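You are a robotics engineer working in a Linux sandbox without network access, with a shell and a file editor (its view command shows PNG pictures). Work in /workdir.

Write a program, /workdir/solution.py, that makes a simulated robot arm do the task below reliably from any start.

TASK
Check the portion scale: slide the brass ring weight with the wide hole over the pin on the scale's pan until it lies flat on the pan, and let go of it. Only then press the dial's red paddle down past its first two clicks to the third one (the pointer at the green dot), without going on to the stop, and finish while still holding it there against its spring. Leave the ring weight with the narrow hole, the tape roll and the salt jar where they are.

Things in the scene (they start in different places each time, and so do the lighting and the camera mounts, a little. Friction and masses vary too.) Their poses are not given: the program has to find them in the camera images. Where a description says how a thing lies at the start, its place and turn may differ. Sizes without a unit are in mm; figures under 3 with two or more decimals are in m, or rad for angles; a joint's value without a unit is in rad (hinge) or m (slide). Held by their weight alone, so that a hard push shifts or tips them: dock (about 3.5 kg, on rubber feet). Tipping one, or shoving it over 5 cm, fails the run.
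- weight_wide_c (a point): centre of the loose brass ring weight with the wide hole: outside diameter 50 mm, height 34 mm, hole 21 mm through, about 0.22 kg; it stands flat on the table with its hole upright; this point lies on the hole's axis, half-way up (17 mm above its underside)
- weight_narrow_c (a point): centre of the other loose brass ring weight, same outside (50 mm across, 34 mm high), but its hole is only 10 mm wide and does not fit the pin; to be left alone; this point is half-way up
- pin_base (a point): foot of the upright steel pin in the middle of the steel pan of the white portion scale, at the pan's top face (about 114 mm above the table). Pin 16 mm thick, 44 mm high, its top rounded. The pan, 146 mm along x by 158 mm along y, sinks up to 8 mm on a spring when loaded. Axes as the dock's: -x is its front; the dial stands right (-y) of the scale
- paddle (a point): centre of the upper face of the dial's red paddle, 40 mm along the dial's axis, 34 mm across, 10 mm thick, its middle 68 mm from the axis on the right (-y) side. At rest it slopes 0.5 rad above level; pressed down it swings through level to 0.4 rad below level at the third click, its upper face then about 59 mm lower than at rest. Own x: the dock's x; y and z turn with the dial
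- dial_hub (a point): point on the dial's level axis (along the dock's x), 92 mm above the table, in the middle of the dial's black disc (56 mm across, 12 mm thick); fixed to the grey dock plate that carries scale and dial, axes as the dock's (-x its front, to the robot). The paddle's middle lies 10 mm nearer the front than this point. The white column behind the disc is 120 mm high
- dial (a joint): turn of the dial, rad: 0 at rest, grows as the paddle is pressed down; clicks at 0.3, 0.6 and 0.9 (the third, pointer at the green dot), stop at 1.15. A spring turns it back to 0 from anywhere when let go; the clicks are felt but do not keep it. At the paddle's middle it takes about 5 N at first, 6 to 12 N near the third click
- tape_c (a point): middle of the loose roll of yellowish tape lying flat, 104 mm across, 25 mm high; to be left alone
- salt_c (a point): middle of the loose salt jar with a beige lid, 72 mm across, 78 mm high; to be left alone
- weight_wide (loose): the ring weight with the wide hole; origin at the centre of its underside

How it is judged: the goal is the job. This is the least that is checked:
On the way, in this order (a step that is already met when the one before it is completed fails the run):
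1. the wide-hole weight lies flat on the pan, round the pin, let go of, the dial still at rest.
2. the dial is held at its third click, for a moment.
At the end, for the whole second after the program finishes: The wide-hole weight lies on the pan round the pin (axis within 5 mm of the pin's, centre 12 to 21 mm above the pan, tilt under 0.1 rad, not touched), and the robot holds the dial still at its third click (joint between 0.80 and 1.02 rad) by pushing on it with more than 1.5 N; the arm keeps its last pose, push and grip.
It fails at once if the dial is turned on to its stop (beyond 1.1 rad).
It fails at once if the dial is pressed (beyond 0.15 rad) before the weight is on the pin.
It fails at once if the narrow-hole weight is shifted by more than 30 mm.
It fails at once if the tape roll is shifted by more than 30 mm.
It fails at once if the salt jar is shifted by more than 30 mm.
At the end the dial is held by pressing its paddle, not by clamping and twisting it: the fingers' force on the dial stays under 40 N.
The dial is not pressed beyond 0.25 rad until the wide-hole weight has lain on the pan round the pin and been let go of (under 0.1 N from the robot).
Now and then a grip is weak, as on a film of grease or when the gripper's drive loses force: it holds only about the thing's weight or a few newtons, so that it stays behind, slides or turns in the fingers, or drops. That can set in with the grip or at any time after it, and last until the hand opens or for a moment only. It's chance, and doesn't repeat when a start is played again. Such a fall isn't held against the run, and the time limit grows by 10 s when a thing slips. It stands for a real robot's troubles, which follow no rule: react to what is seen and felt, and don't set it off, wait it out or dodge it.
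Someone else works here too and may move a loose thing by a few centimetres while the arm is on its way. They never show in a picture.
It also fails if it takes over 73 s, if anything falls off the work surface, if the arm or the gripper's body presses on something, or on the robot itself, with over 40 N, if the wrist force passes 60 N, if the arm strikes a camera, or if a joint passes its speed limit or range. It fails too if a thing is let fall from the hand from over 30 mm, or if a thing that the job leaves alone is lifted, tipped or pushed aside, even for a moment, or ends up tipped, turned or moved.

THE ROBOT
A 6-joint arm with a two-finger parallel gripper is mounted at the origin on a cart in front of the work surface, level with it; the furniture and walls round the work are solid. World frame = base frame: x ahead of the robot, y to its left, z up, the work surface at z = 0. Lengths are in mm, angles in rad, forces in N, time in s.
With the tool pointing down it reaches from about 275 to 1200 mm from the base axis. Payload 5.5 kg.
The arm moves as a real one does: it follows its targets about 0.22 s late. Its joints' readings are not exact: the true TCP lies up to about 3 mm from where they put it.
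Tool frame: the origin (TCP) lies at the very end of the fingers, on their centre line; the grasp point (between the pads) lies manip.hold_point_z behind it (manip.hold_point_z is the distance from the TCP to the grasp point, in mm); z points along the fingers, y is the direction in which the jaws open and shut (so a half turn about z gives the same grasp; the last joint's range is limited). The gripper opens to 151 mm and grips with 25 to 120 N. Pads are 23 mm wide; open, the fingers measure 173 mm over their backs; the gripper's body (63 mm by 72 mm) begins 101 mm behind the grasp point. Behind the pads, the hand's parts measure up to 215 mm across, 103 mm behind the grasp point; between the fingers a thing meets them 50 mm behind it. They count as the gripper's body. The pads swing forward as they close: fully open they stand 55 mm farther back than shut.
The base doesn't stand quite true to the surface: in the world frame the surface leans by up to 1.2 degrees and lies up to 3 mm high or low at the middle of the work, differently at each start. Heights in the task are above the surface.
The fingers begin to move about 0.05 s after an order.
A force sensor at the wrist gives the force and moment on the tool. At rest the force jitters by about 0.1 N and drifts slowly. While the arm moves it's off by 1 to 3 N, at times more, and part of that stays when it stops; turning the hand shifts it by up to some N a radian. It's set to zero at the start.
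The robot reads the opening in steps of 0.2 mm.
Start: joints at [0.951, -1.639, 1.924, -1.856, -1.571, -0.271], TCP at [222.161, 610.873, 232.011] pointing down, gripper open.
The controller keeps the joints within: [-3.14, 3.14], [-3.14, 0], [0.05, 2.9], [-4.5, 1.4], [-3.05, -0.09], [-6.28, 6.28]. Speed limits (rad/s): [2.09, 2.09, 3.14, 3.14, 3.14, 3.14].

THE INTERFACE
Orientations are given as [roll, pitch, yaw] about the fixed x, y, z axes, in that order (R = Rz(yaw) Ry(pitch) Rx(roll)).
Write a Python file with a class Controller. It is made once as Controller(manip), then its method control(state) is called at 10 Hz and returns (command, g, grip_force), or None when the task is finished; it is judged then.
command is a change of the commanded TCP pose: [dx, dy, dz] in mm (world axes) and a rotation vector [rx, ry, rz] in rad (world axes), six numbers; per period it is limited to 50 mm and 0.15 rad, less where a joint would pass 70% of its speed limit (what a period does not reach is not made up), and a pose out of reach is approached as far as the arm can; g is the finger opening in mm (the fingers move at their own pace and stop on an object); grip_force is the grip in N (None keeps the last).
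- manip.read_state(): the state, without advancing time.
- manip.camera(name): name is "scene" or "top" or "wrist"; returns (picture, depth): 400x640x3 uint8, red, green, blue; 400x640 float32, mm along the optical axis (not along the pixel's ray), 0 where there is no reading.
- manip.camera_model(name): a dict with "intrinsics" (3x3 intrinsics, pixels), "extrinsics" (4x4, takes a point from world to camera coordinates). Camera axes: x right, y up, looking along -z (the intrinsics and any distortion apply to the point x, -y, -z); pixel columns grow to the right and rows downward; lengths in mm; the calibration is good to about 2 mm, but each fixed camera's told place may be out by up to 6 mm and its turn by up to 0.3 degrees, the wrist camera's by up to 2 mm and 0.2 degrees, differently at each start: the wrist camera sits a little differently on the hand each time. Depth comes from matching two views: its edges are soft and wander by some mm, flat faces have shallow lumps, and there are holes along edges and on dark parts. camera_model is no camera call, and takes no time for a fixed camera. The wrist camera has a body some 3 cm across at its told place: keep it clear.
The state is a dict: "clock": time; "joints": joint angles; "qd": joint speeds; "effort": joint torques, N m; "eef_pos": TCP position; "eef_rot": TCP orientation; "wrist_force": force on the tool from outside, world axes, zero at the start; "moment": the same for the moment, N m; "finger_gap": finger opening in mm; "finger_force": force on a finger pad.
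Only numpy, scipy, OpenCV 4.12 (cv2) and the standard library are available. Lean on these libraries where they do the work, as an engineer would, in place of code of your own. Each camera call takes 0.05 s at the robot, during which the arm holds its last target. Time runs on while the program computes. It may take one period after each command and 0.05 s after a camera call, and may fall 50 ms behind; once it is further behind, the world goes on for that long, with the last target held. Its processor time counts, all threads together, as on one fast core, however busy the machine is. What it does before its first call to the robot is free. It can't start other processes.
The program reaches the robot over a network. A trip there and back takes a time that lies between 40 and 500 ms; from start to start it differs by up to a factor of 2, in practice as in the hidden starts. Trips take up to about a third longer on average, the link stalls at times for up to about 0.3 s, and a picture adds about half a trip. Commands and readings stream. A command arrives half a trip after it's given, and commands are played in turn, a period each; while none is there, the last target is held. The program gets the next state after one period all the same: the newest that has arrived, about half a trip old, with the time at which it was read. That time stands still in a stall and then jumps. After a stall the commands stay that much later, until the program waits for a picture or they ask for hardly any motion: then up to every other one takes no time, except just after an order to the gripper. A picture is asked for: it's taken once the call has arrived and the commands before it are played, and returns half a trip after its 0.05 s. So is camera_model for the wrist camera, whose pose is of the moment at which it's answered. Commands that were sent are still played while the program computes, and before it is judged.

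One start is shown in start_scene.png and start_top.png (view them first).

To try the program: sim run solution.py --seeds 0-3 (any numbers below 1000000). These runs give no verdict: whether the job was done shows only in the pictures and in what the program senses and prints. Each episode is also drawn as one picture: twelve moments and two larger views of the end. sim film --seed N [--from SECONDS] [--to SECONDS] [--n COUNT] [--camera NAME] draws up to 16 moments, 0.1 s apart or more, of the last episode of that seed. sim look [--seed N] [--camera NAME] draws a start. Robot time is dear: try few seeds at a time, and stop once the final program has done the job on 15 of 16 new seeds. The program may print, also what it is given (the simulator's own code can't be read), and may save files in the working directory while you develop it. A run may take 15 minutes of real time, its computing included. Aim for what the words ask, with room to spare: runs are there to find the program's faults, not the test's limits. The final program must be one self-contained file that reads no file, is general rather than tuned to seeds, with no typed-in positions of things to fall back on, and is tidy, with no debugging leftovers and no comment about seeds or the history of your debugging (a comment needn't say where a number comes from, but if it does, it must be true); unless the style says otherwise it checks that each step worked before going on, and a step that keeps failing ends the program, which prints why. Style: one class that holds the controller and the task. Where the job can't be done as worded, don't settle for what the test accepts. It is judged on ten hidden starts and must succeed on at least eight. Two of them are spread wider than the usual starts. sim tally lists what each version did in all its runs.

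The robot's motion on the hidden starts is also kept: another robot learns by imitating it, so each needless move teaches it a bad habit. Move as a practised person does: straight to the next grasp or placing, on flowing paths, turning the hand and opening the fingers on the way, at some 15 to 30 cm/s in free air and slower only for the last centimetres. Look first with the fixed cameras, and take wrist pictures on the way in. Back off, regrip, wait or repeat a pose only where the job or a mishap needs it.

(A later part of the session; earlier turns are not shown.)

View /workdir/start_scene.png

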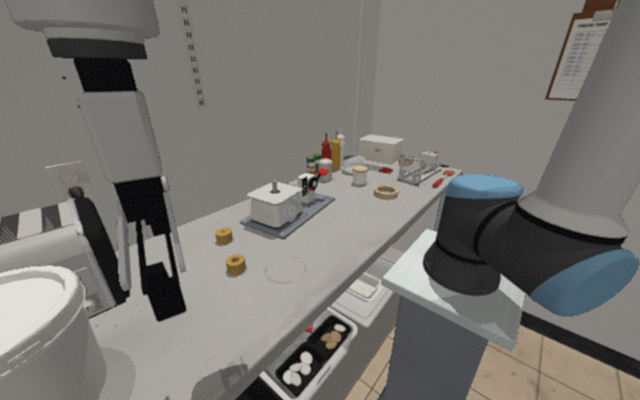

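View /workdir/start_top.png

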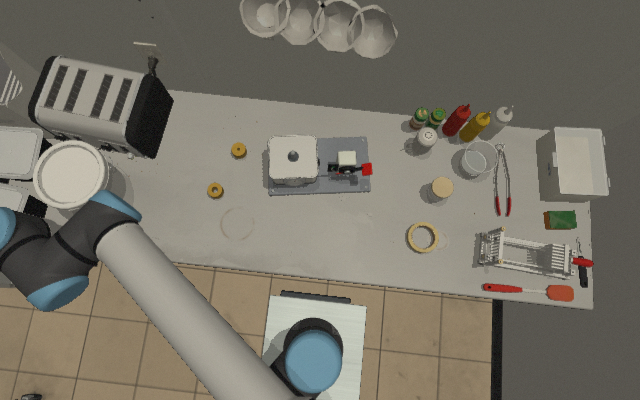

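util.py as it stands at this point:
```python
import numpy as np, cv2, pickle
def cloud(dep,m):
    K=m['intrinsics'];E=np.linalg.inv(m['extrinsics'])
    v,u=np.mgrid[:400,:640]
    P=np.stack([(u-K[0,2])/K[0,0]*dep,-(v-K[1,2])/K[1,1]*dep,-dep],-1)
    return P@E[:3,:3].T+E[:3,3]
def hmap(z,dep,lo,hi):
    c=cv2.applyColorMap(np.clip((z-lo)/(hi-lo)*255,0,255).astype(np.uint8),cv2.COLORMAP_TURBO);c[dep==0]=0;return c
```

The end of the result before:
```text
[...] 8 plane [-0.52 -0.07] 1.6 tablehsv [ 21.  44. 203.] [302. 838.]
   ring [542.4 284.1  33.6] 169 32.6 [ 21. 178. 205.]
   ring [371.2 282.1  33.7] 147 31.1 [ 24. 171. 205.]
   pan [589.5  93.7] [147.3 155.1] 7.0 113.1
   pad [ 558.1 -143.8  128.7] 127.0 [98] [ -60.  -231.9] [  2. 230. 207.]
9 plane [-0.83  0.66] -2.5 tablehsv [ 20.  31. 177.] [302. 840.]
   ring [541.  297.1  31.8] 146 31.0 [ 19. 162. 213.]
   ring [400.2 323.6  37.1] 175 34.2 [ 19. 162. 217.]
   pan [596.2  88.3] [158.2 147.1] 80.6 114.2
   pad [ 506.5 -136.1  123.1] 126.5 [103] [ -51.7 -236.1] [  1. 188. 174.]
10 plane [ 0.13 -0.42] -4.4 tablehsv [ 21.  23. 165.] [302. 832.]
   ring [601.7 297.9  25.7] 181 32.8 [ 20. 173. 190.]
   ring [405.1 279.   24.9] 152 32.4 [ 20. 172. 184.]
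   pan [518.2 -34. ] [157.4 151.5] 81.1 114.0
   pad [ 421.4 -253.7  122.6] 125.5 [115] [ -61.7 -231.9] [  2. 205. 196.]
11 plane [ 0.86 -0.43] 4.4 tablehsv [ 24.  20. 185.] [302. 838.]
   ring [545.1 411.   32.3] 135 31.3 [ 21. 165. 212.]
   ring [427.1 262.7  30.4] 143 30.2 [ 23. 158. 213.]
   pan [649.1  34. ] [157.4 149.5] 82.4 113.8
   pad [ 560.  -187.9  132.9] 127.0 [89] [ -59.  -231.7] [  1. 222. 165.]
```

```bash
cd /workdir; cat > probe1.py <<'E'
import numpy as np, pickle, time, os, cv2
from scipy.spatial.transform import Rotation as R
def cloud(dep,m):
    K=m['intrinsics'];E=np.linalg.inv(m['extrinsics'])
    v,u=np.mgrid[:400,:640]
    P=np.stack([(u-K[0,2])/K[0,0]*dep,-(v-K[1,2])/K[1,1]*dep,-dep],-1)
    return P@E[:3,:3].T+E[:3,3]
def plane(P):
    keep=np.abs(P[:,2])<20
    for tol in (12,7,5,5):
        c=np.linalg.lstsq(np.c_[P[keep,:2],np.ones(keep.sum())],P[keep,2],rcond=None)[0]
        keep=np.abs(P[:,2]-P[:,:2]@c[:2]-c[2])<tol
    return c
class Controller:
    def __init__(s, manip):
        s.m=manip; s.gen=s.task(); s.g=151; s.log=[]; s.pics=[]; s.p=None
    def control(s, st):
        s.st=st
        if s.p is None: s.p=st['eef_pos'].copy(); s.r=R.from_euler('xyz',st['eef_rot'])
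        c=next(s.gen,None)
        s.log.append((st,s.p.copy(),s.g))
        if c is None:
            k=len([f for f in os.listdir('/workdir/data') if f.startswith('p1_')])
            pickle.dump((s.log,s.pics,s.info),open(f'/workdir/data/p1_{k}.pkl','wb'))
            return None
        return c,s.g,30
    def move(s,p,yaw,T):
        p0,r0=s.p.copy(),s.r; r1=R.from_euler('xyz',[np.pi,0,yaw]); w=(r1*r0.inv()).as_rotvec(); n=int(T*10); u0=0
        for i in range(1,n+1):
            u=i/n;u=u*u*(3-2*u); d=(np.array(p)-p0)*(u-u0); s.p=s.p+d; s.r=R.from_rotvec(w*u)*r0
            yield np.r_[d,w*(u-u0)]; u0=u
    def wait(s,n):
        for i in range(n): yield np.zeros(6)
    def pic(s,tag,cam='wrist'):
        a=s.m.read_state(); im,dep=s.m.camera(cam); b=s.m.read_state(); m=s.m.camera_model(cam); c=s.m.read_state()
        s.pics.append(dict(tag=tag,im=im,dep=dep,m=m,a=a,b=b,c=c,p=s.p.copy())); return im,dep,m
    def task(s):
        im,dep,m=s.pic('top','top');P=cloud(dep,m)
        ok=(dep>0)&(P[...,0]>300)&(P[...,0]<850)&(np.abs(P[...,1])<550)
        c=plane(P[ok]);h=P[...,2]-P[...,:2]@c[:2]-c[2]
        hsv=cv2.cvtColor(im,cv2.COLOR_RGB2HSV)
        n,l,t,_=cv2.connectedComponentsWithStats((ok&(h>22)&(h<45)).astype(np.uint8))
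        rings=sorted([(t[i,4],i) for i in range(1,n) if t[i,4]>100 and t[i,2]<22 and t[i,3]<22])
        w=P[l==rings[0][1]].mean(0); w[2]=c@[w[0],w[1],1]
        n,l,t,_=cv2.connectedComponentsWithStats((ok&(h>104)&(h<126)).astype(np.uint8))
        q=l==1+np.argmax(t[1:,4]); r=cv2.minAreaRect(P[q][:,:2].astype(np.float32)); pin=np.r_[r[0],c@[*r[0],1]+114]
        red=ok&((hsv[...,0]<8)|(hsv[...,0]>172))&(hsv[...,1]>150)&(h>105)&(h<150)&(np.linalg.norm(P[...,:2]-r[0],axis=-1)<300)
        pad=P[red].mean(0); s.info=dict(c=c,w=w,pin=pin,pad=pad); print(s.info)
        s.g=80; Y=1.3
        yield from s.move(w+[0,0,70],Y,2.5); s.pic('w70 moving'); yield from s.wait(4); s.pic('w70')
        yield from s.move(w+[0,0,6],Y,1.2); yield from s.wait(4); s.pic('w6')
        s.g=30; yield from s.wait(12); s.pic('closed')
        yield from s.move(w+[0,0,200],Y,1.5);s.pic('lifted')
        yield from s.move(pin+[0,40,75],Y,1.5); yield from s.wait(4); s.pic('pin+40')
        yield from s.move(pin+[0,0,75],Y,.6); yield from s.wait(4); s.pic('pin0')
        yield from s.move(pin+[0,0,75],0,1.4); yield from s.move(pin+[0,35,75],0,.6);yield from s.wait(4); s.pic('pin+35 yaw0')
        yield from s.move(w+[0,0,200],Y,1.5); yield from s.move(w+[0,0,6],Y,1.5); yield from s.wait(3); s.g=80; yield from s.wait(8)
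        yield from s.move(w+[0,0,200],Y,1.5); s.g=0
        yield from s.move(pad+[0,0,50],Y,2); yield from s.wait(4); s.pic('pad')
        yield from s.move(pad+[0,0,50],0,1.4); yield from s.wait(4); s.pic('pad yaw0')
E
sim run probe1.py --seeds 3; python3 -c "
from util import *
log,pics,info=pickle.load(open('data/p1_0.pkl','rb'))
for p in pics: print(p['tag'],p['a']['clock'],p['b']['clock'],p['c']['clock'],(p['b']['eef_pos']-p['p']).round(2),(p['c']['eef_pos']-p['p']).round(2),p['b']['finger_gap'])
I=[p['im'][...,::-1] for p in pics[2:]]+[pics[0]['im']]
cv2.imwrite('data/m.png',np.vstack([np.hstack(I[i:i+3]) for i in (0,3,6)]))
for st,p,g in log[:95]: print(round(st['clock'],2),(st['eef_pos']-p).round(1),p.round(1),g,round(st['finger_gap'],1),round(st['finger_force'],1),st['wrist_force'].round(1))
"
```

View /workdir/data/m.png

```text
seed 3: ran (27.63 s)
  peaks (forces smoothed over 0.04 s; joint_speed as a share of its limit): {'wrist_N': 1.31, 'joint_speed': 0.42}; upsets: ['weight_wide was moved 25 mm at 1.8 s']
  printed:
    {'c': array([ 1.64169660e-02,  1.88994323e-03, -6.94511519e+00]), 'w': array([621.28937746, 279.88230511,   3.78353306]), 'pin': array([450.61505127,  81.09327698, 114.60587848]), 'pad': array([ 405.79727749, -153.91407695,  124.57975405])}
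seed 3 drawn, picture: /workdir/pics/film_13_3.png
1 run
top 0.0 0.1833 0.1833 [ 0.   -0.01  0.01] [ 0.   -0.01  0.01] 150.72
w70 moving 2.6833 2.925 3.0583 [-5.    4.28  1.99] [-1.67  1.41  0.64] 80.064
w70 3.4583 3.6917 3.825 [0.   0.   0.01] [ 0.   -0.01  0.  ] 80.064
w6 5.4333 5.6833 5.8083 [ 0.   -0.01  0.09] [ 0.   -0.    0.02] 80.064
closed 7.0 7.25 7.4167 [0.02 0.   0.01] [ 0.01 -0.    0.01] 29.951999999999998
lifted 8.9167 9.15 9.275 [ 0.36  0.05 -6.19] [ 0.2   0.03 -2.16] 29.951999999999998
pin+40 11.1833 11.425 11.5583 [0.19 0.14 0.03] [0.07 0.05 0.01] 29.951999999999998
pin0 12.55 12.8 12.925 [ 0.01  0.2  -0.  ] [ 0.01  0.07 -0.  ] 29.951999999999998
pin+35 yaw0 15.3333 15.5833 15.7083 [ 0.01 -0.17  0.  ] [ 0.   -0.06 -0.01] 29.951999999999998
pad 23.7167 23.9667 24.1 [0.14 0.24 0.01] [0.05 0.07 0.01] 0.0
pad yaw0 25.9 26.15 26.275 [ 0.01 -0.01  0.01] [ 0.01 -0.01  0.  ] 0.0
0.0 [-1.9  1.5  0.7] [224.  609.3 231.3] 80 150.7 0.0 [0. 0. 0.]
0.28 [-7.3  6.   2.9] [229.4 604.9 229.1] 80 150.7 0.0 [-0.1 -0.1 -0. ]
0.38 [-15.8  13.1   6.3] [238.  597.7 225.7] 80 149.6 0.0 [-0.   0.2  0.2]
0.48 [-26.8  22.3  10.7] [249.5 588.2 221.2] 80 137.7 0.0 [-0.3 -0.1  0.2]
0.58 [-38.8  32.3  15.4] [263.7 576.5 215.6] 80 122.9 0.0 [-0.8  0.7  0.3]
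0.68 [-51.1  42.5  20.3] [280.1 562.8 209. ] 80 106.6 0.0 [-0.7  0.8  0.1]
0.78 [-61.5  51.2  24.5] [298.5 547.6 201.7] 80 84.7 0.0 [-1.   0.6 -1. ]
0.88 [-71.2  59.5  28.4] [318.6 530.9 193.8] 80 80.1 0.0 [-0.4  1.1  0. ]
0.97 [-80.9  67.6  32.2] [340.1 513.1 185.3] 80 80.1 0.0 [-0.4  0.7 -0.5]
1.07 [-88.2  73.9  35.2] [362.6 494.4 176.3] 80 80.1 0.0 [-0.5  0.5 -0.7]
1.18 [-92.6  77.9  37. ] [386.  475.  167.1] 80 80.1 0.0 [-0.2 -0.2 -0.4]
1.28 [-97.1  81.8  38.8] [409.8 455.3 157.6] 80 80.1 0.0 [-0.1  0.1 -0.3]
1.38 [-102.    86.1   40.8] [433.7 435.5 148.2] 80 80.1 0.0 [-0.8 -0.1  1. ]
1.48 [-102.1   86.4   40.9] [457.5 415.7 138.7] 80 80.1 0.0 [ 0.4  0.  -0.7]
1.58 [-102.6   87.    41.2] [480.8 396.4 129.5] 80 80.1 0.0 [-0.7 -0.7  0.5]
1.68 [-102.7   87.1   41.1] [503.3 377.7 120.5] 80 80.1 0.0 [1.  0.2 0.6]
1.78 [-101.1   85.8   40.5] [524.8 359.9 112. ] 80 80.1 0.0 [ 0.1  0.  -0.3]
1.88 [-99.9  84.8  40. ] [544.9 343.2 104.1] 80 80.1 0.0 [ 0.4 -0.8 -1.1]
1.98 [-93.2  79.3  37.4] [563.4 327.9  96.8] 80 80.1 0.0 [ 0.6 -0.3  0.1]
2.08 [-87.1  74.1  34.9] [579.8 314.3  90.2] 80 80.1 0.0 [-0.8  0.1  0.4]
2.18 [-79.5  67.7  32. ] [593.9 302.6  84.6] 80 80.1 0.0 [ 0.  -0.3 -0.6]
2.28 [-70.6  60.1  28.4] [605.4 293.   80.1] 80 80.1 0.0 [ 1.1 -0.1 -0.1]
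2.38 [-60.4  51.4  24.3] [614.  285.9  76.7] 80 80.1 0.0 [-0.3  0.3  0.8]
2.48 [-48.7  41.5  19.6] [619.4 281.4  74.5] 80 80.1 0.0 [ 0.  -0.7 -0.4]
2.58 [-35.7  30.4  14.4] [621.3 279.9  73.8] 80 80.1 0.0 [ 0.7 -0.7 -1.2]
2.68 [-23.2  19.9   9.4] [621.3 279.9  73.8] 80 80.1 0.0 [ 0.7 -0.5 -1. ]
3.16 [-0.7  0.6  0.3] [621.3 279.9  73.8] 80 80.1 0.0 [-0.1 -0.1 -0.3]
3.25 [-0.3  0.3  0.1] [621.3 279.9  73.8] 80 80.1 0.0 [ 0.  -0.2 -0.3]
3.36 [-0.1  0.1  0. ] [621.3 279.9  73.8] 80 80.1 0.0 [-0.1 -0.3 -0.2]
3.46 [-0.   0.   1.3] [621.3 279.9  72.5] 80 80.1 0.0 [-0.2 -0.1 -0.2]
3.93 [-0.  -0.   4.7] [621.3 279.9  69. ] 80 80.1 0.0 [-0.1 -0.1 -0.1]
4.03 [ 0.  0. 10.] [621.3 279.9  63.8] 80 80.1 0.0 [-0.2 -0.2 -0.1]
4.13 [ 0.   0.  16.3] [621.3 279.9  57.2] 80 80.1 0.0 [-0.1 -0.2  0. ]
4.23 [ 0.1  0.  22.4] [621.3 279.9  49.7] 80 80.1 0.0 [0.1 0.  0.2]
4.33 [ 0.1  0.  27.4] [621.3 279.9  41.8] 80 80.1 0.0 [-0.3 -0.6 -0.1]
4.43 [ 0.1  0.  30.9] [621.3 279.9  33.9] 80 80.1 0.0 [-0.2 -0.   0.4]
4.53 [ 0.1  0.  33. ] [621.3 279.9  26.4] 80 80.1 0.0 [-0.1  0.2  0.2]
4.62 [ 0.1  0.  32.9] [621.3 279.9  19.8] 80 80.1 0.0 [-0.5  0.2  0.2]
4.73 [ 0.1  0.  30.1] [621.3 279.9  14.5] 80 80.1 0.0 [ 0.1  0.1 -0.3]
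4.83 [ 0.1  0.  26. ] [621.3 279.9  11. ] 80 80.1 0.0 [-0.2  0.6 -0.8]
4.93 [ 0.1  0.  20.1] [621.3 279.9   9.8] 80 80.1 0.0 [ 0.   0.1 -0.6]
5.03 [ 0.  -0.  13.6] [621.3 279.9   9.8] 80 80.1 0.0 [ 0.2 -0.  -0.7]
5.13 [-0.  -0.   8.1] [621.3 279.9   9.8] 80 80.1 0.0 [ 0.3 -0.1 -0.5]
5.23 [-0.1 -0.   4.2] [621.3 279.9   9.8] 80 80.1 0.0 [-0.1 -0.5 -0.4]
5.33 [-0.1 -0.   1.9] [621.3 279.9   9.8] 80 80.1 0.0 [ 0.1  0.  -0.2]
5.43 [-0.  -0.   0.8] [621.3 279.9   9.8] 30 80.1 0.0 [ 0.  -0.1 -0.1]
5.91 [0. 0. 0.] [621.3 279.9   9.8] 30 80.1 0.0 [ 0.1 -0.1 -0.1]
6.01 [ 0. -0.  0.] [621.3 279.9   9.8] 30 77.4 0.0 [ 0.1 -0.  -0.3]
6.11 [-0. -0. -0.] [621.3 279.9   9.8] 30 61.6 0.8 [-2.1 -0.1  1.4]
6.2 [-0. -0. -0.] [621.3 279.9   9.8] 30 47.0 0.3 [-0.7 -0.1  0.5]
6.31 [-0. -0. -0.] [621.3 279.9   9.8] 30 30.7 0.0 [ 0.1  0.  -0.1]
6.4 [ 0. -0. -0.] [621.3 279.9   9.8] 30 30.0 0.0 [ 0.1  0.  -0. ]
6.51 [ 0. -0.  0.] [621.3 279.9   9.8] 30 30.0 0.0 [0.1 0.  0.1]
6.61 [-0. -0. -0.] [621.3 279.9   9.8] 30 30.0 0.0 [ 0.   0.  -0.1]
6.71 [-0.  0. -0.] [621.3 279.9   9.8] 30 30.0 0.0 [ 0.1 -0.  -0.1]
6.8 [ 0.  0. -0.] [621.3 279.9   9.8] 30 30.0 0.0 [ 0.  -0.1 -0. ]
6.91 [0. 0. 0.] [621.3 279.9   9.8] 30 30.0 0.0 [ 0.1 -0.   0. ]
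7.0 [ 0.  -0.  -2.5] [621.3 279.9  12.3] 30 30.0 0.0 [ 0.1 -0.  -0. ]
7.52 [-0.  -0.  -9.4] [621.3 279.9  19.2] 30 30.0 0.0 [ 0.1  0.  -0.1]
7.62 [ -0.   -0.  -20.2] [621.3 279.9  30. ] 30 30.0 0.0 [ 0.1  0.  -0.1]
7.72 [ -0.1  -0.  -33.4] [621.3 279.9  43.8] 30 30.0 0.0 [-0.1 -0.2 -0.5]
7.82 [ -0.1  -0.  -46.9] [621.3 279.9  60.1] 30 30.0 0.0 [-0.2 -0.5 -0.6]
7.91 [ -0.1  -0.1 -59.7] [621.3 279.9  78.1] 30 30.0 0.0 [-0.5 -0.1 -0.6]
8.01 [ -0.1  -0.  -69.9] [621.3 279.9  97.1] 30 30.0 0.0 [-0.  -0.2 -0.7]
8.12 [  0.   -0.  -76.1] [621.3 279.9 116.5] 30 30.0 0.0 [ 0.2 -0.5 -0.3]
8.22 [  0.2   0.  -80.3] [621.3 279.9 135.5] 30 30.0 0.0 [-0.9 -0.1 -0.8]
8.32 [  0.4   0.  -81.5] [621.3 279.9 153.5] 30 30.0 0.0 [ 0.  -0.4 -0. ]
8.42 [  0.5   0.1 -79.7] [621.3 279.9 169.8] 30 30.0 0.0 [-0.2 -0.6 -0.5]
8.52 [  0.6   0.1 -74.8] [621.3 279.9 183.6] 30 30.0 0.0 [ 1.  -0.3  0.2]
8.62 [  0.6   0.1 -66.9] [621.3 279.9 194.4] 30 30.0 0.0 [-0.2 -0.2  0. ]
8.72 [  0.6   0.1 -55.9] [621.3 279.9 201.3] 30 30.0 0.0 [-0.2 -0.2 -0.6]
8.82 [  0.6   0.1 -41.9] [621.3 279.9 203.8] 30 30.0 0.0 [-0.2  0.  -0.1]
8.92 [  2.7   2.1 -27.4] [619.1 277.9 203.6] 30 30.0 0.0 [ 0.2 -0.6  0.1]
9.38 [ 8.4  7.7 -0.2] [613.  272.2 203.1] 30 30.0 0.0 [-0.3  0.  -0.2]
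9.47 [17.8 16.5  1.1] [603.5 263.4 202.3] 30 30.0 0.0 [-0.1 -0.1 -0.2]
9.58 [29.3 27.3  2.3] [591.4 252.  201.3] 30 30.0 0.0 [ 0.3  0.2 -0. ]
9.68 [41.2 38.3  3.4] [577.  238.7 200.1] 30 30.0 0.0 [0.5 0.2 0.2]
9.78 [51.9 48.2  4.3] [561.2 224.  198.8] 30 30.0 0.0 [ 0.3  0.7 -0.1]
9.88 [60.6 56.1  5.1] [544.5 208.4 197.4] 30 30.0 0.0 [1.  0.2 0.2]
9.98 [66.9 61.8  5.8] [527.4 192.6 196. ] 30 30.0 0.0 [ 0.5 -0.2 -1.2]
10.07 [71.8 66.2  6.3] [510.7 177.  194.6] 30 30.0 0.0 [ 1.   1.2 -0.3]
10.18 [71.7 65.9  6.5] [494.9 162.3 193.3] 30 30.0 0.0 [ 0.   0.3 -0.6]
10.28 [71.5 65.5  6.6] [480.6 148.9 192.1] 30 30.0 0.0 [ 0.7 -0.5  0.1]
10.38 [65.9 60.2  6.2] [468.4 137.6 191.1] 30 30.0 0.0 [-0.2  0.8 -0.1]
10.47 [60.3 54.9  5.8] [458.9 128.8 190.3] 30 30.0 0.0 [-0.5 -0.1 -0.7]
10.58 [49.3 44.8  4.8] [452.8 123.1 189.8] 30 30.0 0.0 [ 0.1 -0.2 -0.6]
10.68 [37.  33.4  3.8] [450.6 121.1 189.6] 30 30.0 0.0 [-0.9 -0.6 -0.7]
10.78 [25.4 22.8  2.7] [450.6 121.1 189.6] 30 30.0 0.0 [-0.8 -0.2 -1.3]
10.88 [14.3 12.7  1.6] [450.6 121.1 189.6] 30 30.0 0.0 [-0.7 -0.3 -0.7]
10.98 [7.3 6.4 0.9] [450.6 121.1 189.6] 30 30.0 0.0 [-0.4 -0.9 -0.4]
11.07 [3.6 3.1 0.4] [450.6 121.1 189.6] 30 30.0 0.0 [-0.5 -0.1 -0.6]
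11.18 [1.5 4.2 0.2] [450.6 118.1 189.6] 30 30.0 0.0 [ 0.   0.2 -0.3]
11.66 [ 0.  10.4  0. ] [450.6 110.7 189.6] 30 30.0 0.0 [-0.1  0.  -0.3]
11.75 [ 0. 20.  0.] [450.6 101.1 189.6] 30 30.0 0.0 [-0.1  0.1 -0.4]
11.86 [ 0.  28.8  0. ] [450.6  91.5 189.6] 30 30.0 0.0 [ 0.   0.4 -0.5]
```

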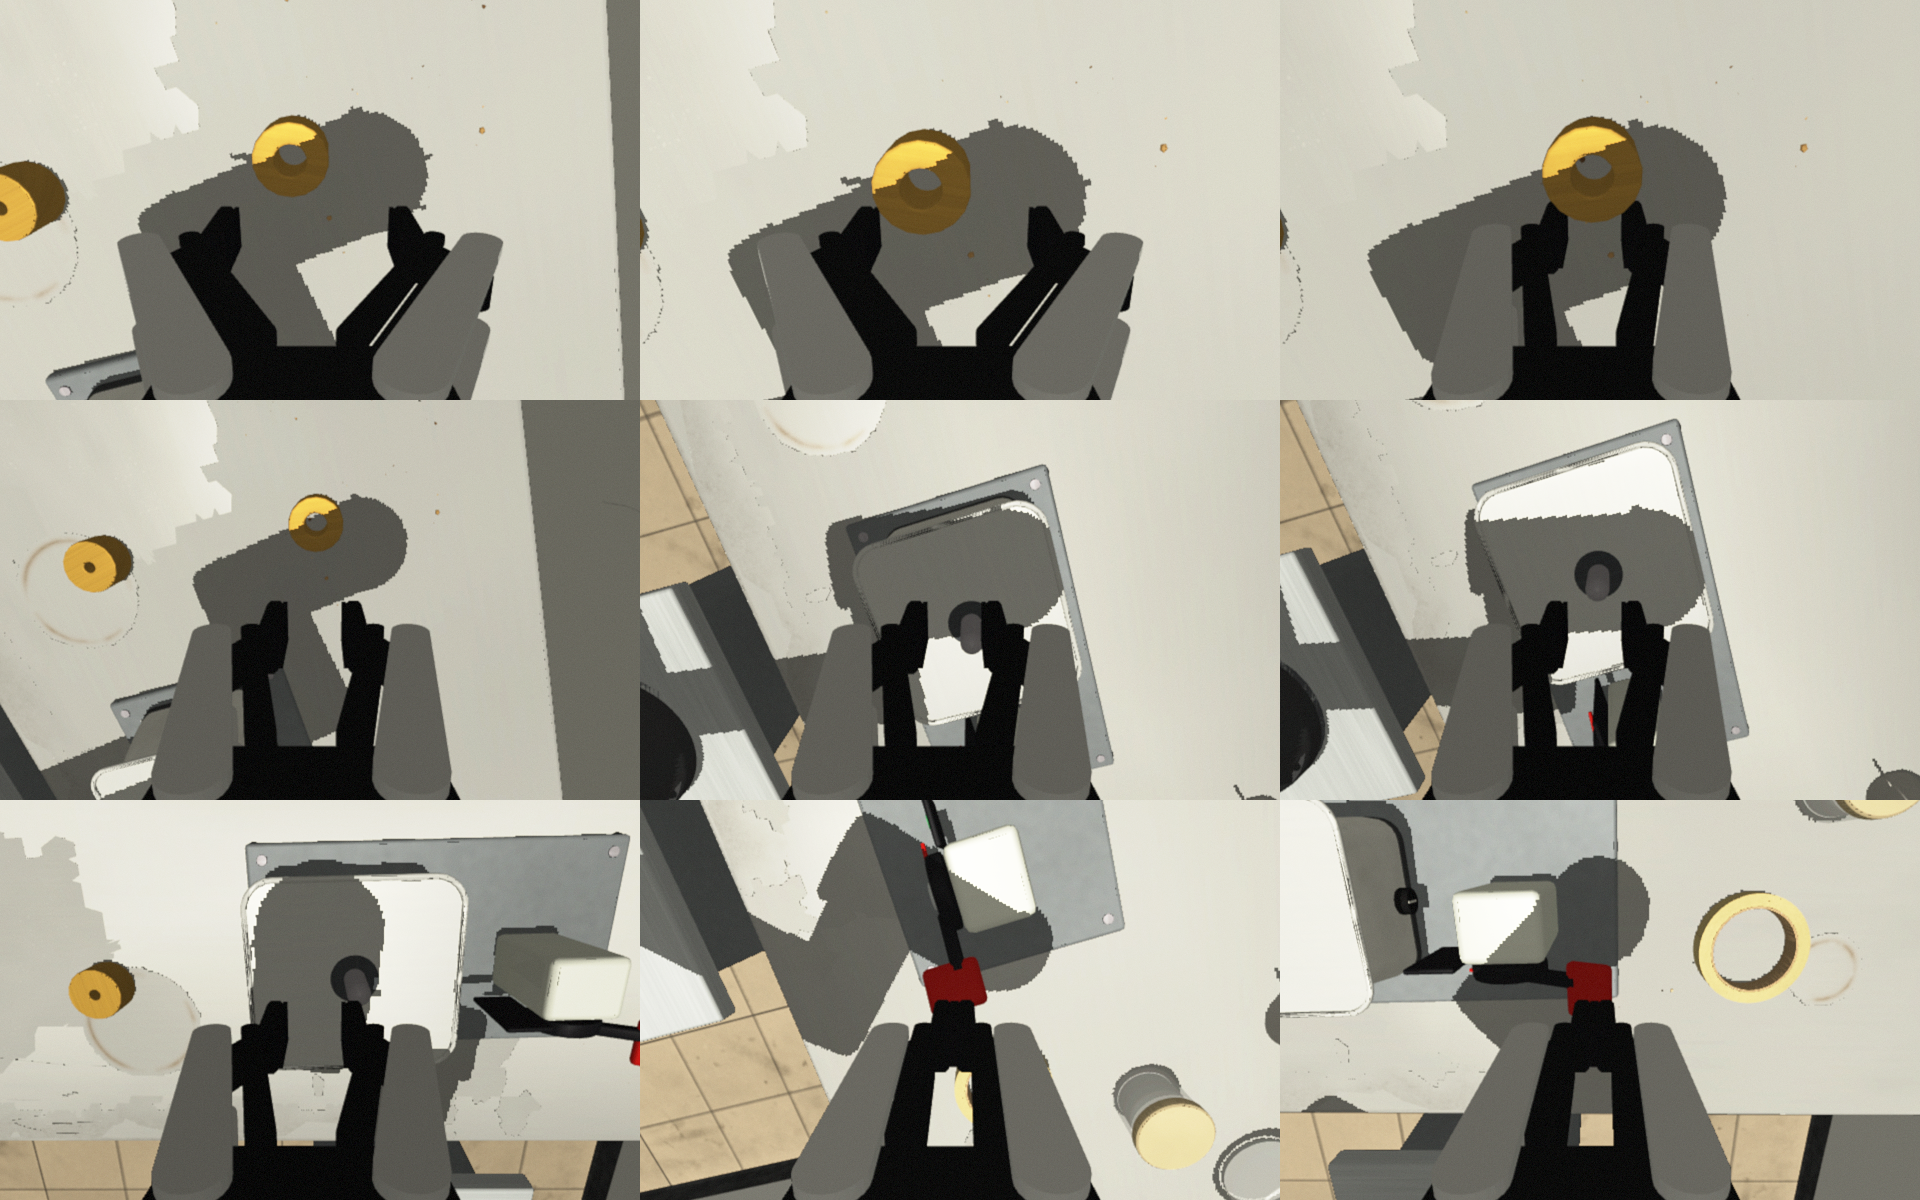

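```bash
cd /workdir; python3 -c "
from util import *
from scipy.spatial.transform import Rotation as R
log,pics,info=pickle.load(open('data/p1_0.pkl','rb'))
c=info['c'];rows=[]
for i,lo,hi in ((2,-10,50),(7,105,170),(9,90,160)):
    p=pics[i];P=cloud(p['dep'],p['m']);h=P[...,2]-P[...,:2]@c[:2]-c[2]
    s=np.s_[100:250,220:420]
    rows.append(cv2.resize(np.hstack([p['im'][s][...,::-1],hmap(h,p['dep'],lo,hi)[s]]),None,fx=3.5,fy=3.5,interpolation=cv2.INTER_NEAREST))
cv2.imwrite('data/m.png',np.vstack(rows))
for p in pics[1:]:
    P=cloud(p['dep'],p['m']);h=P[...,2]-P[...,:2]@c[:2]-c[2];ok=(p['dep']>0)
    q=ok&(abs(h)<8)&(P[...,0]>320)&(P[...,0]<790);X=P[q];cc=np.linalg.lstsq(np.c_[X[:,:2]-p['p'][:2],np.ones(len(X))],h[q],rcond=None)[0]
    q2=ok&(abs(h-114)<8)&(np.linalg.norm(P[...,:2]-info['pin'][:2],axis=-1)<65)
    print(p['tag'],'table',np.degrees(cc[:2]).round(2),cc[2].round(1),h[q].std().round(2),'pan',np.median(h[q2]) if q2.any() else 0, p['dep'][ok].min(), ok.mean())
"
```

View /workdir/data/m.png

View /workdir/pics/film_13_3.png

```text
w70 moving table [-0.28 -0.01] -6.6 1.8 pan 0 82.447495 0.98115234375
w70 table [-0.25  0.27] -3.1 1.31 pan 0 82.31155 0.98196875
w6 table [-0.2   0.31] -3.6 1.07 pan 0 82.28608 0.98062890625
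closed table [-0.2   0.32] -3.4 1.05 pan 0 82.11283 0.98505078125
lifted table [-0.08  0.15] 7.6 0.67 pan 121.71507299028373 82.34024 0.97887109375
pin+40 table [-0.32  0.24] -2.3 2.07 pan 110.79420024791091 81.98578 0.97096875
pin0 table [-0.34  0.23] -2.2 2.18 pan 110.96430692605549 82.56708 0.97186328125
pin+35 yaw0 table [-0.07 -0.07] -0.5 3.63 pan 110.63640003458767 82.06572 0.970328125
pad table [-0.09  0.54] -2.7 2.84 pan 0 82.443794 0.97444921875
pad yaw0 table [0.37 0.82] -2.8 3.17 pan 111.95984372834532 81.96936 0.973
```

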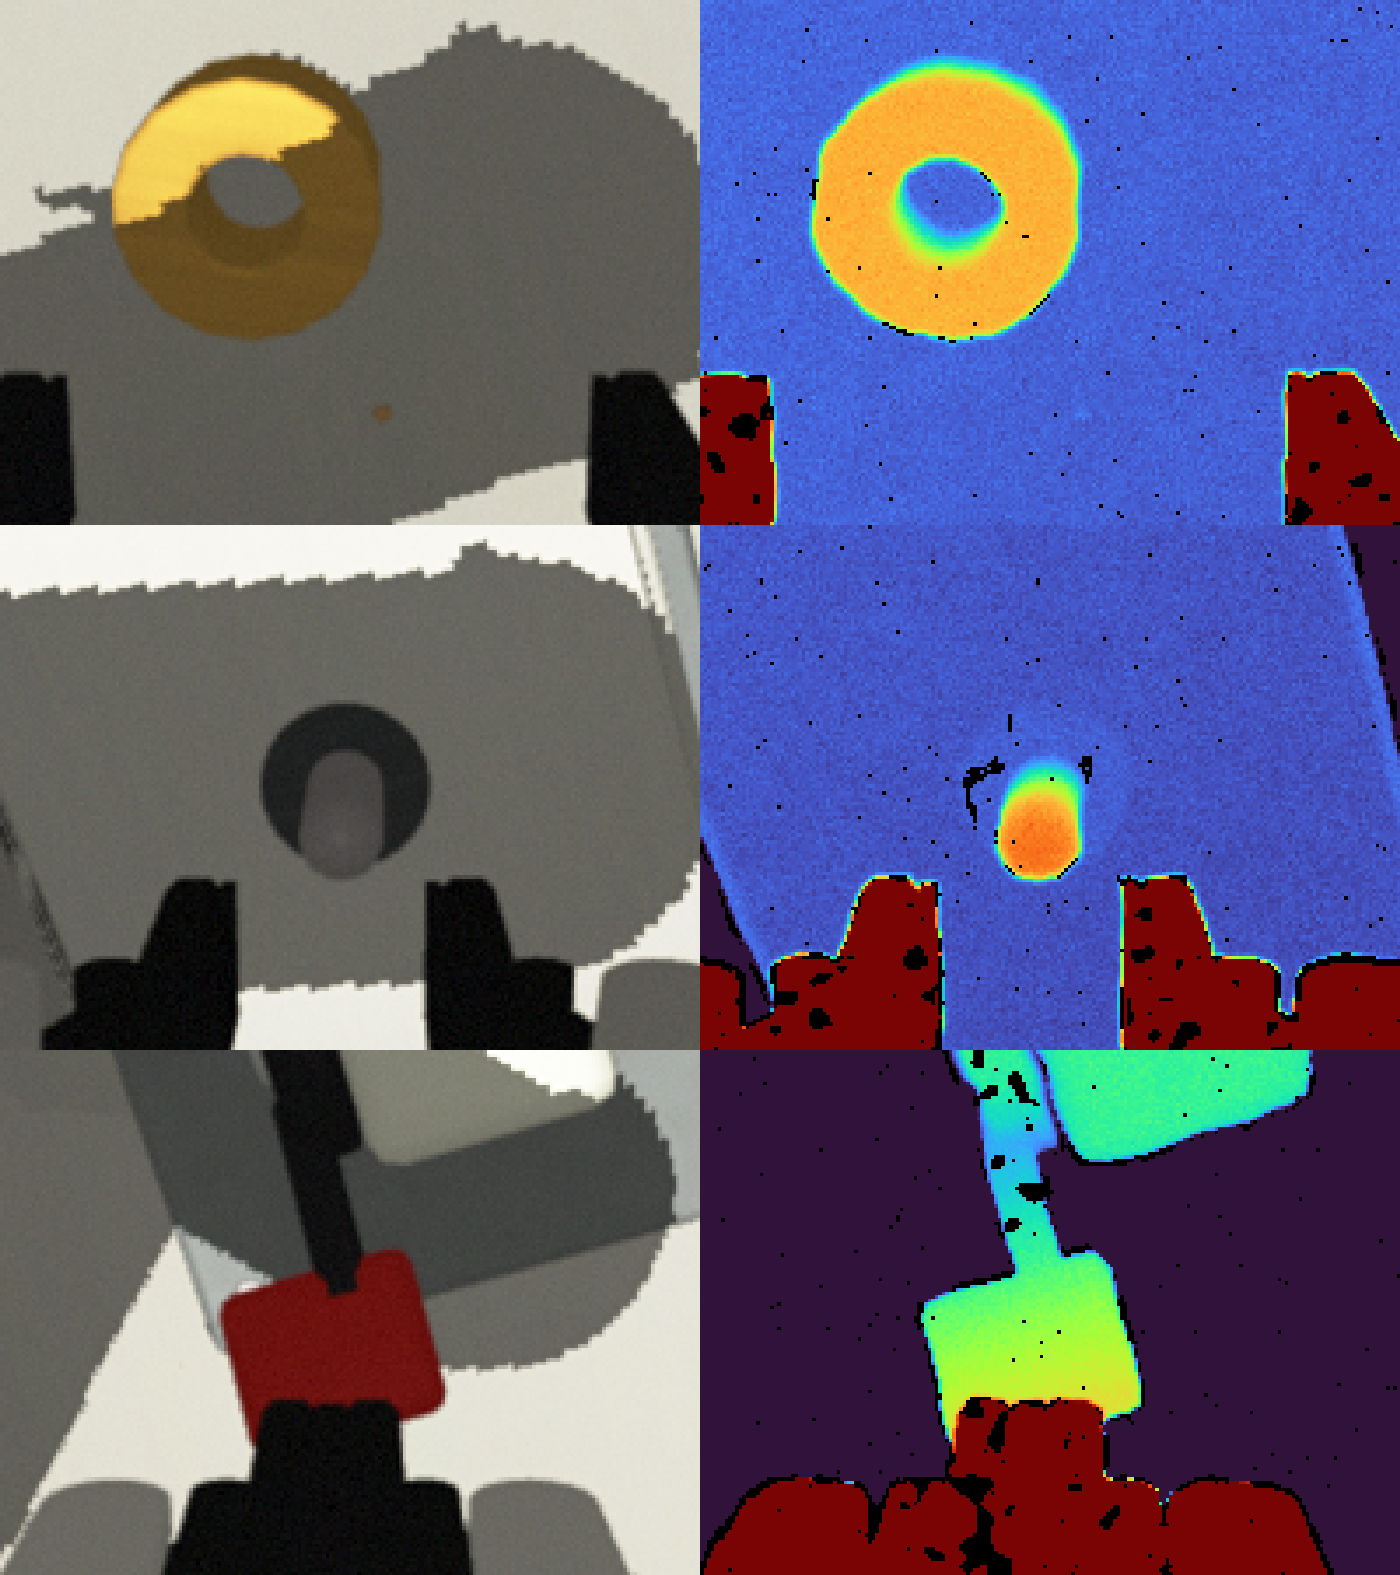

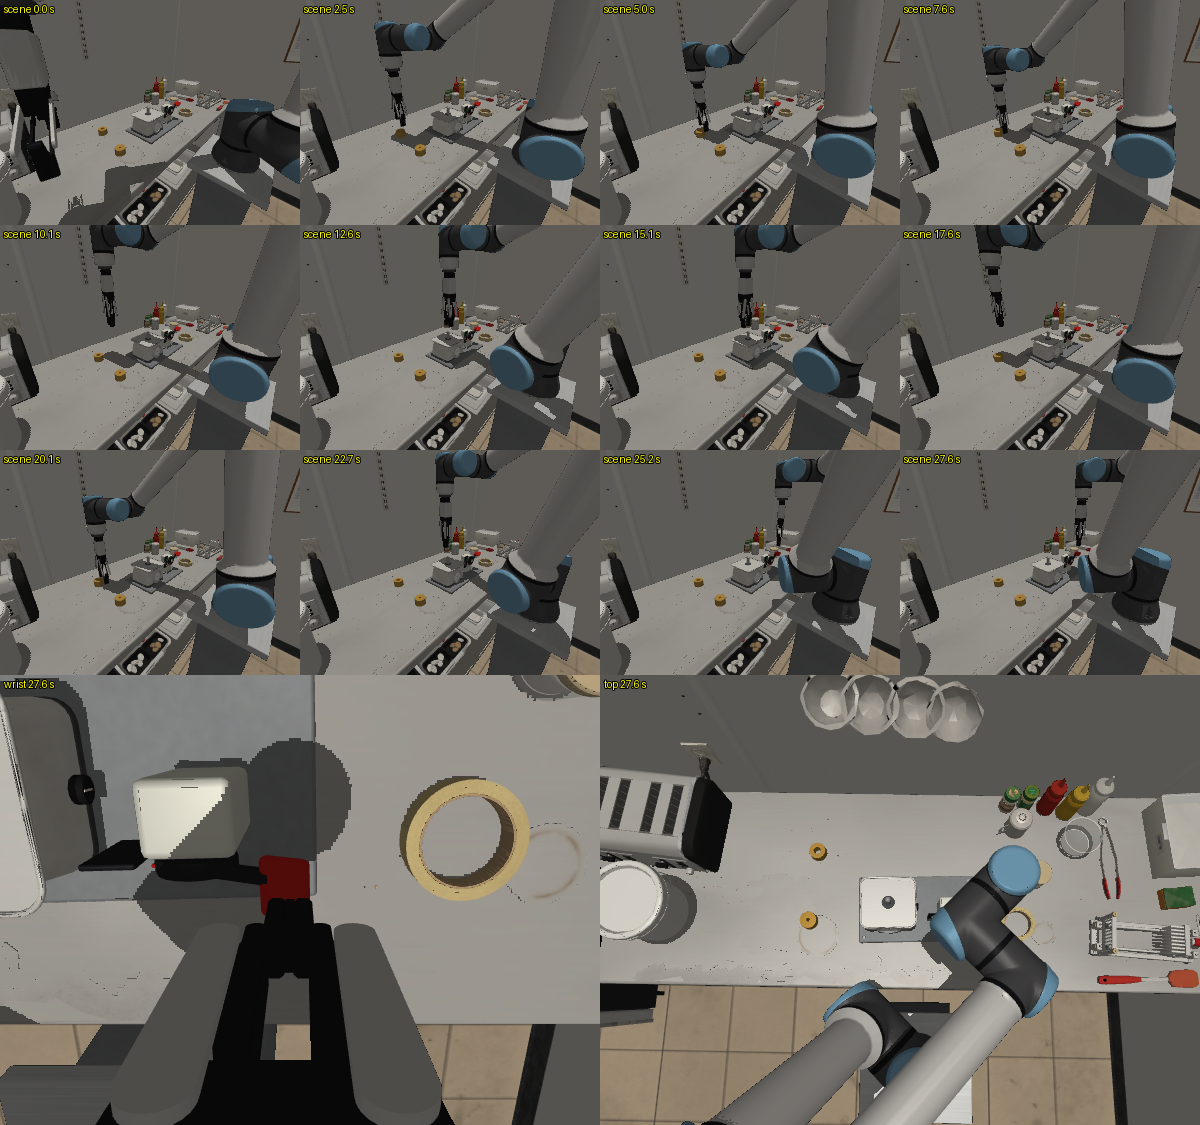

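```bash
cd /workdir; cat > t2.py <<'E'
from util import *
from scipy.spatial.transform import Rotation as R
from scipy.ndimage import map_coordinates
log,pics,info=pickle.load(open('data/p1_0.pkl','rb'))
for i in (2,7,9):
    p=pics[i];P=cloud(p['dep'],p['m']);st=p['c']
    Q=(P-st['eef_pos'])@R.from_euler('xyz',st['eef_rot']).as_matrix()
    ok=cv2.erode(((p['dep']>0)&(Q[...,2]<8)).astype(np.uint8),np.ones((3,3)))>0
    print('gap',st['finger_gap'])
    for z in list(range(4,-30,-4))+list(range(-30,-150,-10)):
        q=Q[ok&(Q[...,2]<z)&(Q[...,2]>z-4)]
        if len(q)>10: print('  z',z,len(q),'y',np.percentile(q[:,1],[1,99]).round(),'|y|min',np.abs(q[:,1]).min().round(),'x',np.percentile(q[:,0],[50,98]).round(1))
p=pics[7];P=cloud(p['dep'],p['m']);ok=p['dep']>0
c=P[172,318];r=np.linalg.norm(P[...,:2]-c[:2],axis=-1);g=p['im'].mean(2)
X=P[ok&(r>22)&(r<55)&(abs(P[...,2]-112)<6)];cc=np.linalg.lstsq(np.c_[X[:,:2],np.ones(len(X))],X[:,2],rcond=None)[0];h=P[...,2]-P[...,:2]@cc[:2]-cc[2]
print(np.degrees(cc[:2]),'disc h',np.median(h[ok&(r<25)&(g<50)&(h<5)]),'pin top',np.percentile(h[ok&(r<25)&(h<55)&(h>20)],[90,98]))
print(p['im'][172,290:350:2,1], p['dep'][172,300])
for i in (2,4,9): 
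    hsv=cv2.cvtColor(pics[i]['im'],cv2.COLOR_RGB2HSV); print(hsv[157,245:335:3].T if i==2 else '')
E
python3 t2.py
```

```text
gap 80.064
  z -12 55 y [-46.  47.] |y|min 40.0 x [ 6.3 12.6]
  z -16 143 y [-47.  48.] |y|min 40.0 x [11.3 12.8]
  z -20 161 y [-48.  48.] |y|min 39.0 x [10.8 12.7]
  z -24 148 y [-48.  48.] |y|min 39.0 x [11.5 13. ]
  z -28 137 y [-49.  48.] |y|min 32.0 x [ 7.9 13. ]
  z -30 139 y [-49.  48.] |y|min 39.0 x [ 8.3 13. ]
  z -40 208 y [-48.  50.] |y|min 39.0 x [11.5 13.1]
  z -50 323 y [-55.  57.] |y|min 38.0 x [10.7 13.7]
  z -60 484 y [-58.  55.] |y|min 36.0 x [ 6.9 14.1]
  z -70 447 y [-66.  70.] |y|min 34.0 x [13.6 21.5]
  z -80 937 y [-70.  70.] |y|min 29.0 x [14.  21.8]
  z -90 1094 y [-64.  65.] |y|min 22.0 x [14.  21.9]
  z -100 1045 y [-59.  59.] |y|min 12.0 x [21.1 22. ]
  z -110 1449 y [-53.  54.] |y|min 10.0 x [20.9 22. ]
  z -120 1678 y [-47.  48.] |y|min 8.0 x [21.1 22.1]
  z -130 1532 y [-42.  42.] |y|min 1.0 x [21.4 22.2]
  z -140 3164 y [-36.  37.] |y|min 0.0 x [21.1 22.3]
gap 29.951999999999998
  z -4 24 y [-23.  22.] |y|min 16.0 x [12.4 13. ]
  z -8 75 y [-24.  24.] |y|min 15.0 x [12.3 13.1]
  z -12 89 y [-24.  24.] |y|min 14.0 x [12.4 13.2]
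  z -16 82 y [-24.  24.] |y|min 15.0 x [12.4 13.2]
  z -20 119 y [-25.  25.] |y|min 14.0 x [11.9 13.2]
  z -24 131 y [-24.  25.] |y|min 14.0 x [12.2 13.2]
  z -28 111 y [-23.  24.] |y|min 15.0 x [12.3 13.2]
  z -30 134 y [-24.  24.] |y|min 15.0 x [12.5 13.2]
  z -40 604 y [-27.  28.] |y|min 17.0 x [ 7.5 13.6]
  z -50 161 y [-35.  34.] |y|min 19.0 x [13.5 14.3]
  z -60 305 y [-43.  40.] |y|min 17.0 x [12.2 21.2]
  z -70 576 y [-45.  46.] |y|min 17.0 x [20.5 21.7]
  z -80 526 y [-43.  44.] |y|min 16.0 x [20.9 21.8]
  z -90 650 y [-41.  42.] |y|min 4.0 x [21.1 22. ]
  z -100 821 y [-40.  40.] |y|min 11.0 x [21.1 22. ]
  z -110 1018 y [-38.  38.] |y|min 11.0 x [21.2 22.1]
  z -120 1099 y [-37.  37.] |y|min 9.0 x [21.3 22.1]
  z -130 1325 y [-34.  35.] |y|min 3.0 x [21.4 22.2]
  z -140 2960 y [-32.  33.] |y|min 0.0 x [20.9 22.2]
gap -0.0
  z -4 41 y [-9.  9.] |y|min 0.0 x [12.3 12.7]
  z -8 64 y [-10.  10.] |y|min 0.0 x [12.2 12.9]
  z -12 78 y [-10.  10.] |y|min 0.0 x [12.4 13.1]
  z -16 68 y [-10.  10.] |y|min 0.0 x [12.2 13. ]
  z -20 76 y [-10.  10.] |y|min 0.0 x [12.1 13.2]
  z -24 85 y [-9. 10.] |y|min 0.0 x [12.4 13.1]
  z -28 107 y [-9. 10.] |y|min 0.0 x [12.4 13.1]
  z -30 117 y [-9. 10.] |y|min 0.0 x [12.5 13.2]
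  z -40 496 y [-15.  15.] |y|min 2.0 x [ 6.5 13.8]
  z -50 190 y [-18.  17.] |y|min 8.0 x [13.3 14.3]
  z -60 286 y [-29.  29.] |y|min 8.0 x [13.9 21.6]
  z -70 503 y [-30.  31.] |y|min 8.0 x [20.9 21.8]
  z -80 598 y [-31.  31.] |y|min 8.0 x [21.  21.8]
  z -90 738 y [-31.  31.] |y|min 8.0 x [21.  21.9]
  z -100 855 y [-31.  31.] |y|min 9.0 x [21.2 22. ]
  z -110 1062 y [-31.  31.] |y|min 8.0 x [21.1 22. ]
  z -120 1375 y [-31.  32.] |y|min 8.0 x [21.2 22.1]
  z -130 1331 y [-31.  32.] |y|min 2.0 x [21.4 22.2]
  z -140 2890 y [-31.  32.] |y|min 0.0 x [20.9 22.2]
[0.78990634 0.46175296] disc h 1.056323293536451 pin top [43.98786033 44.69025321]
[100 101  67  29  30  26  26  33  33  58  69  67  67  66  67  70  70  69
  67  60  34  32  36  37  37  33  58 104 101 101] 0.0
[[ 27  30  19  22  22  23  23  20  19  18  19  19  19  26  30  20  23  23
   24  27  22  19  18  19  19  19  20  19  18  23]
 [ 27  23  86 169 168 168 164 177 181 181 174 164  86  22  25  25  24  25
   27  25  30 179 173 171 172 177 181 183  48  32]
 [ 96  89 104 238 240 240 243 222 121 104  88  87  92  92  92  93  95  93
   96  92  94 100 103 103 104 104 103 102  90  97]]
```

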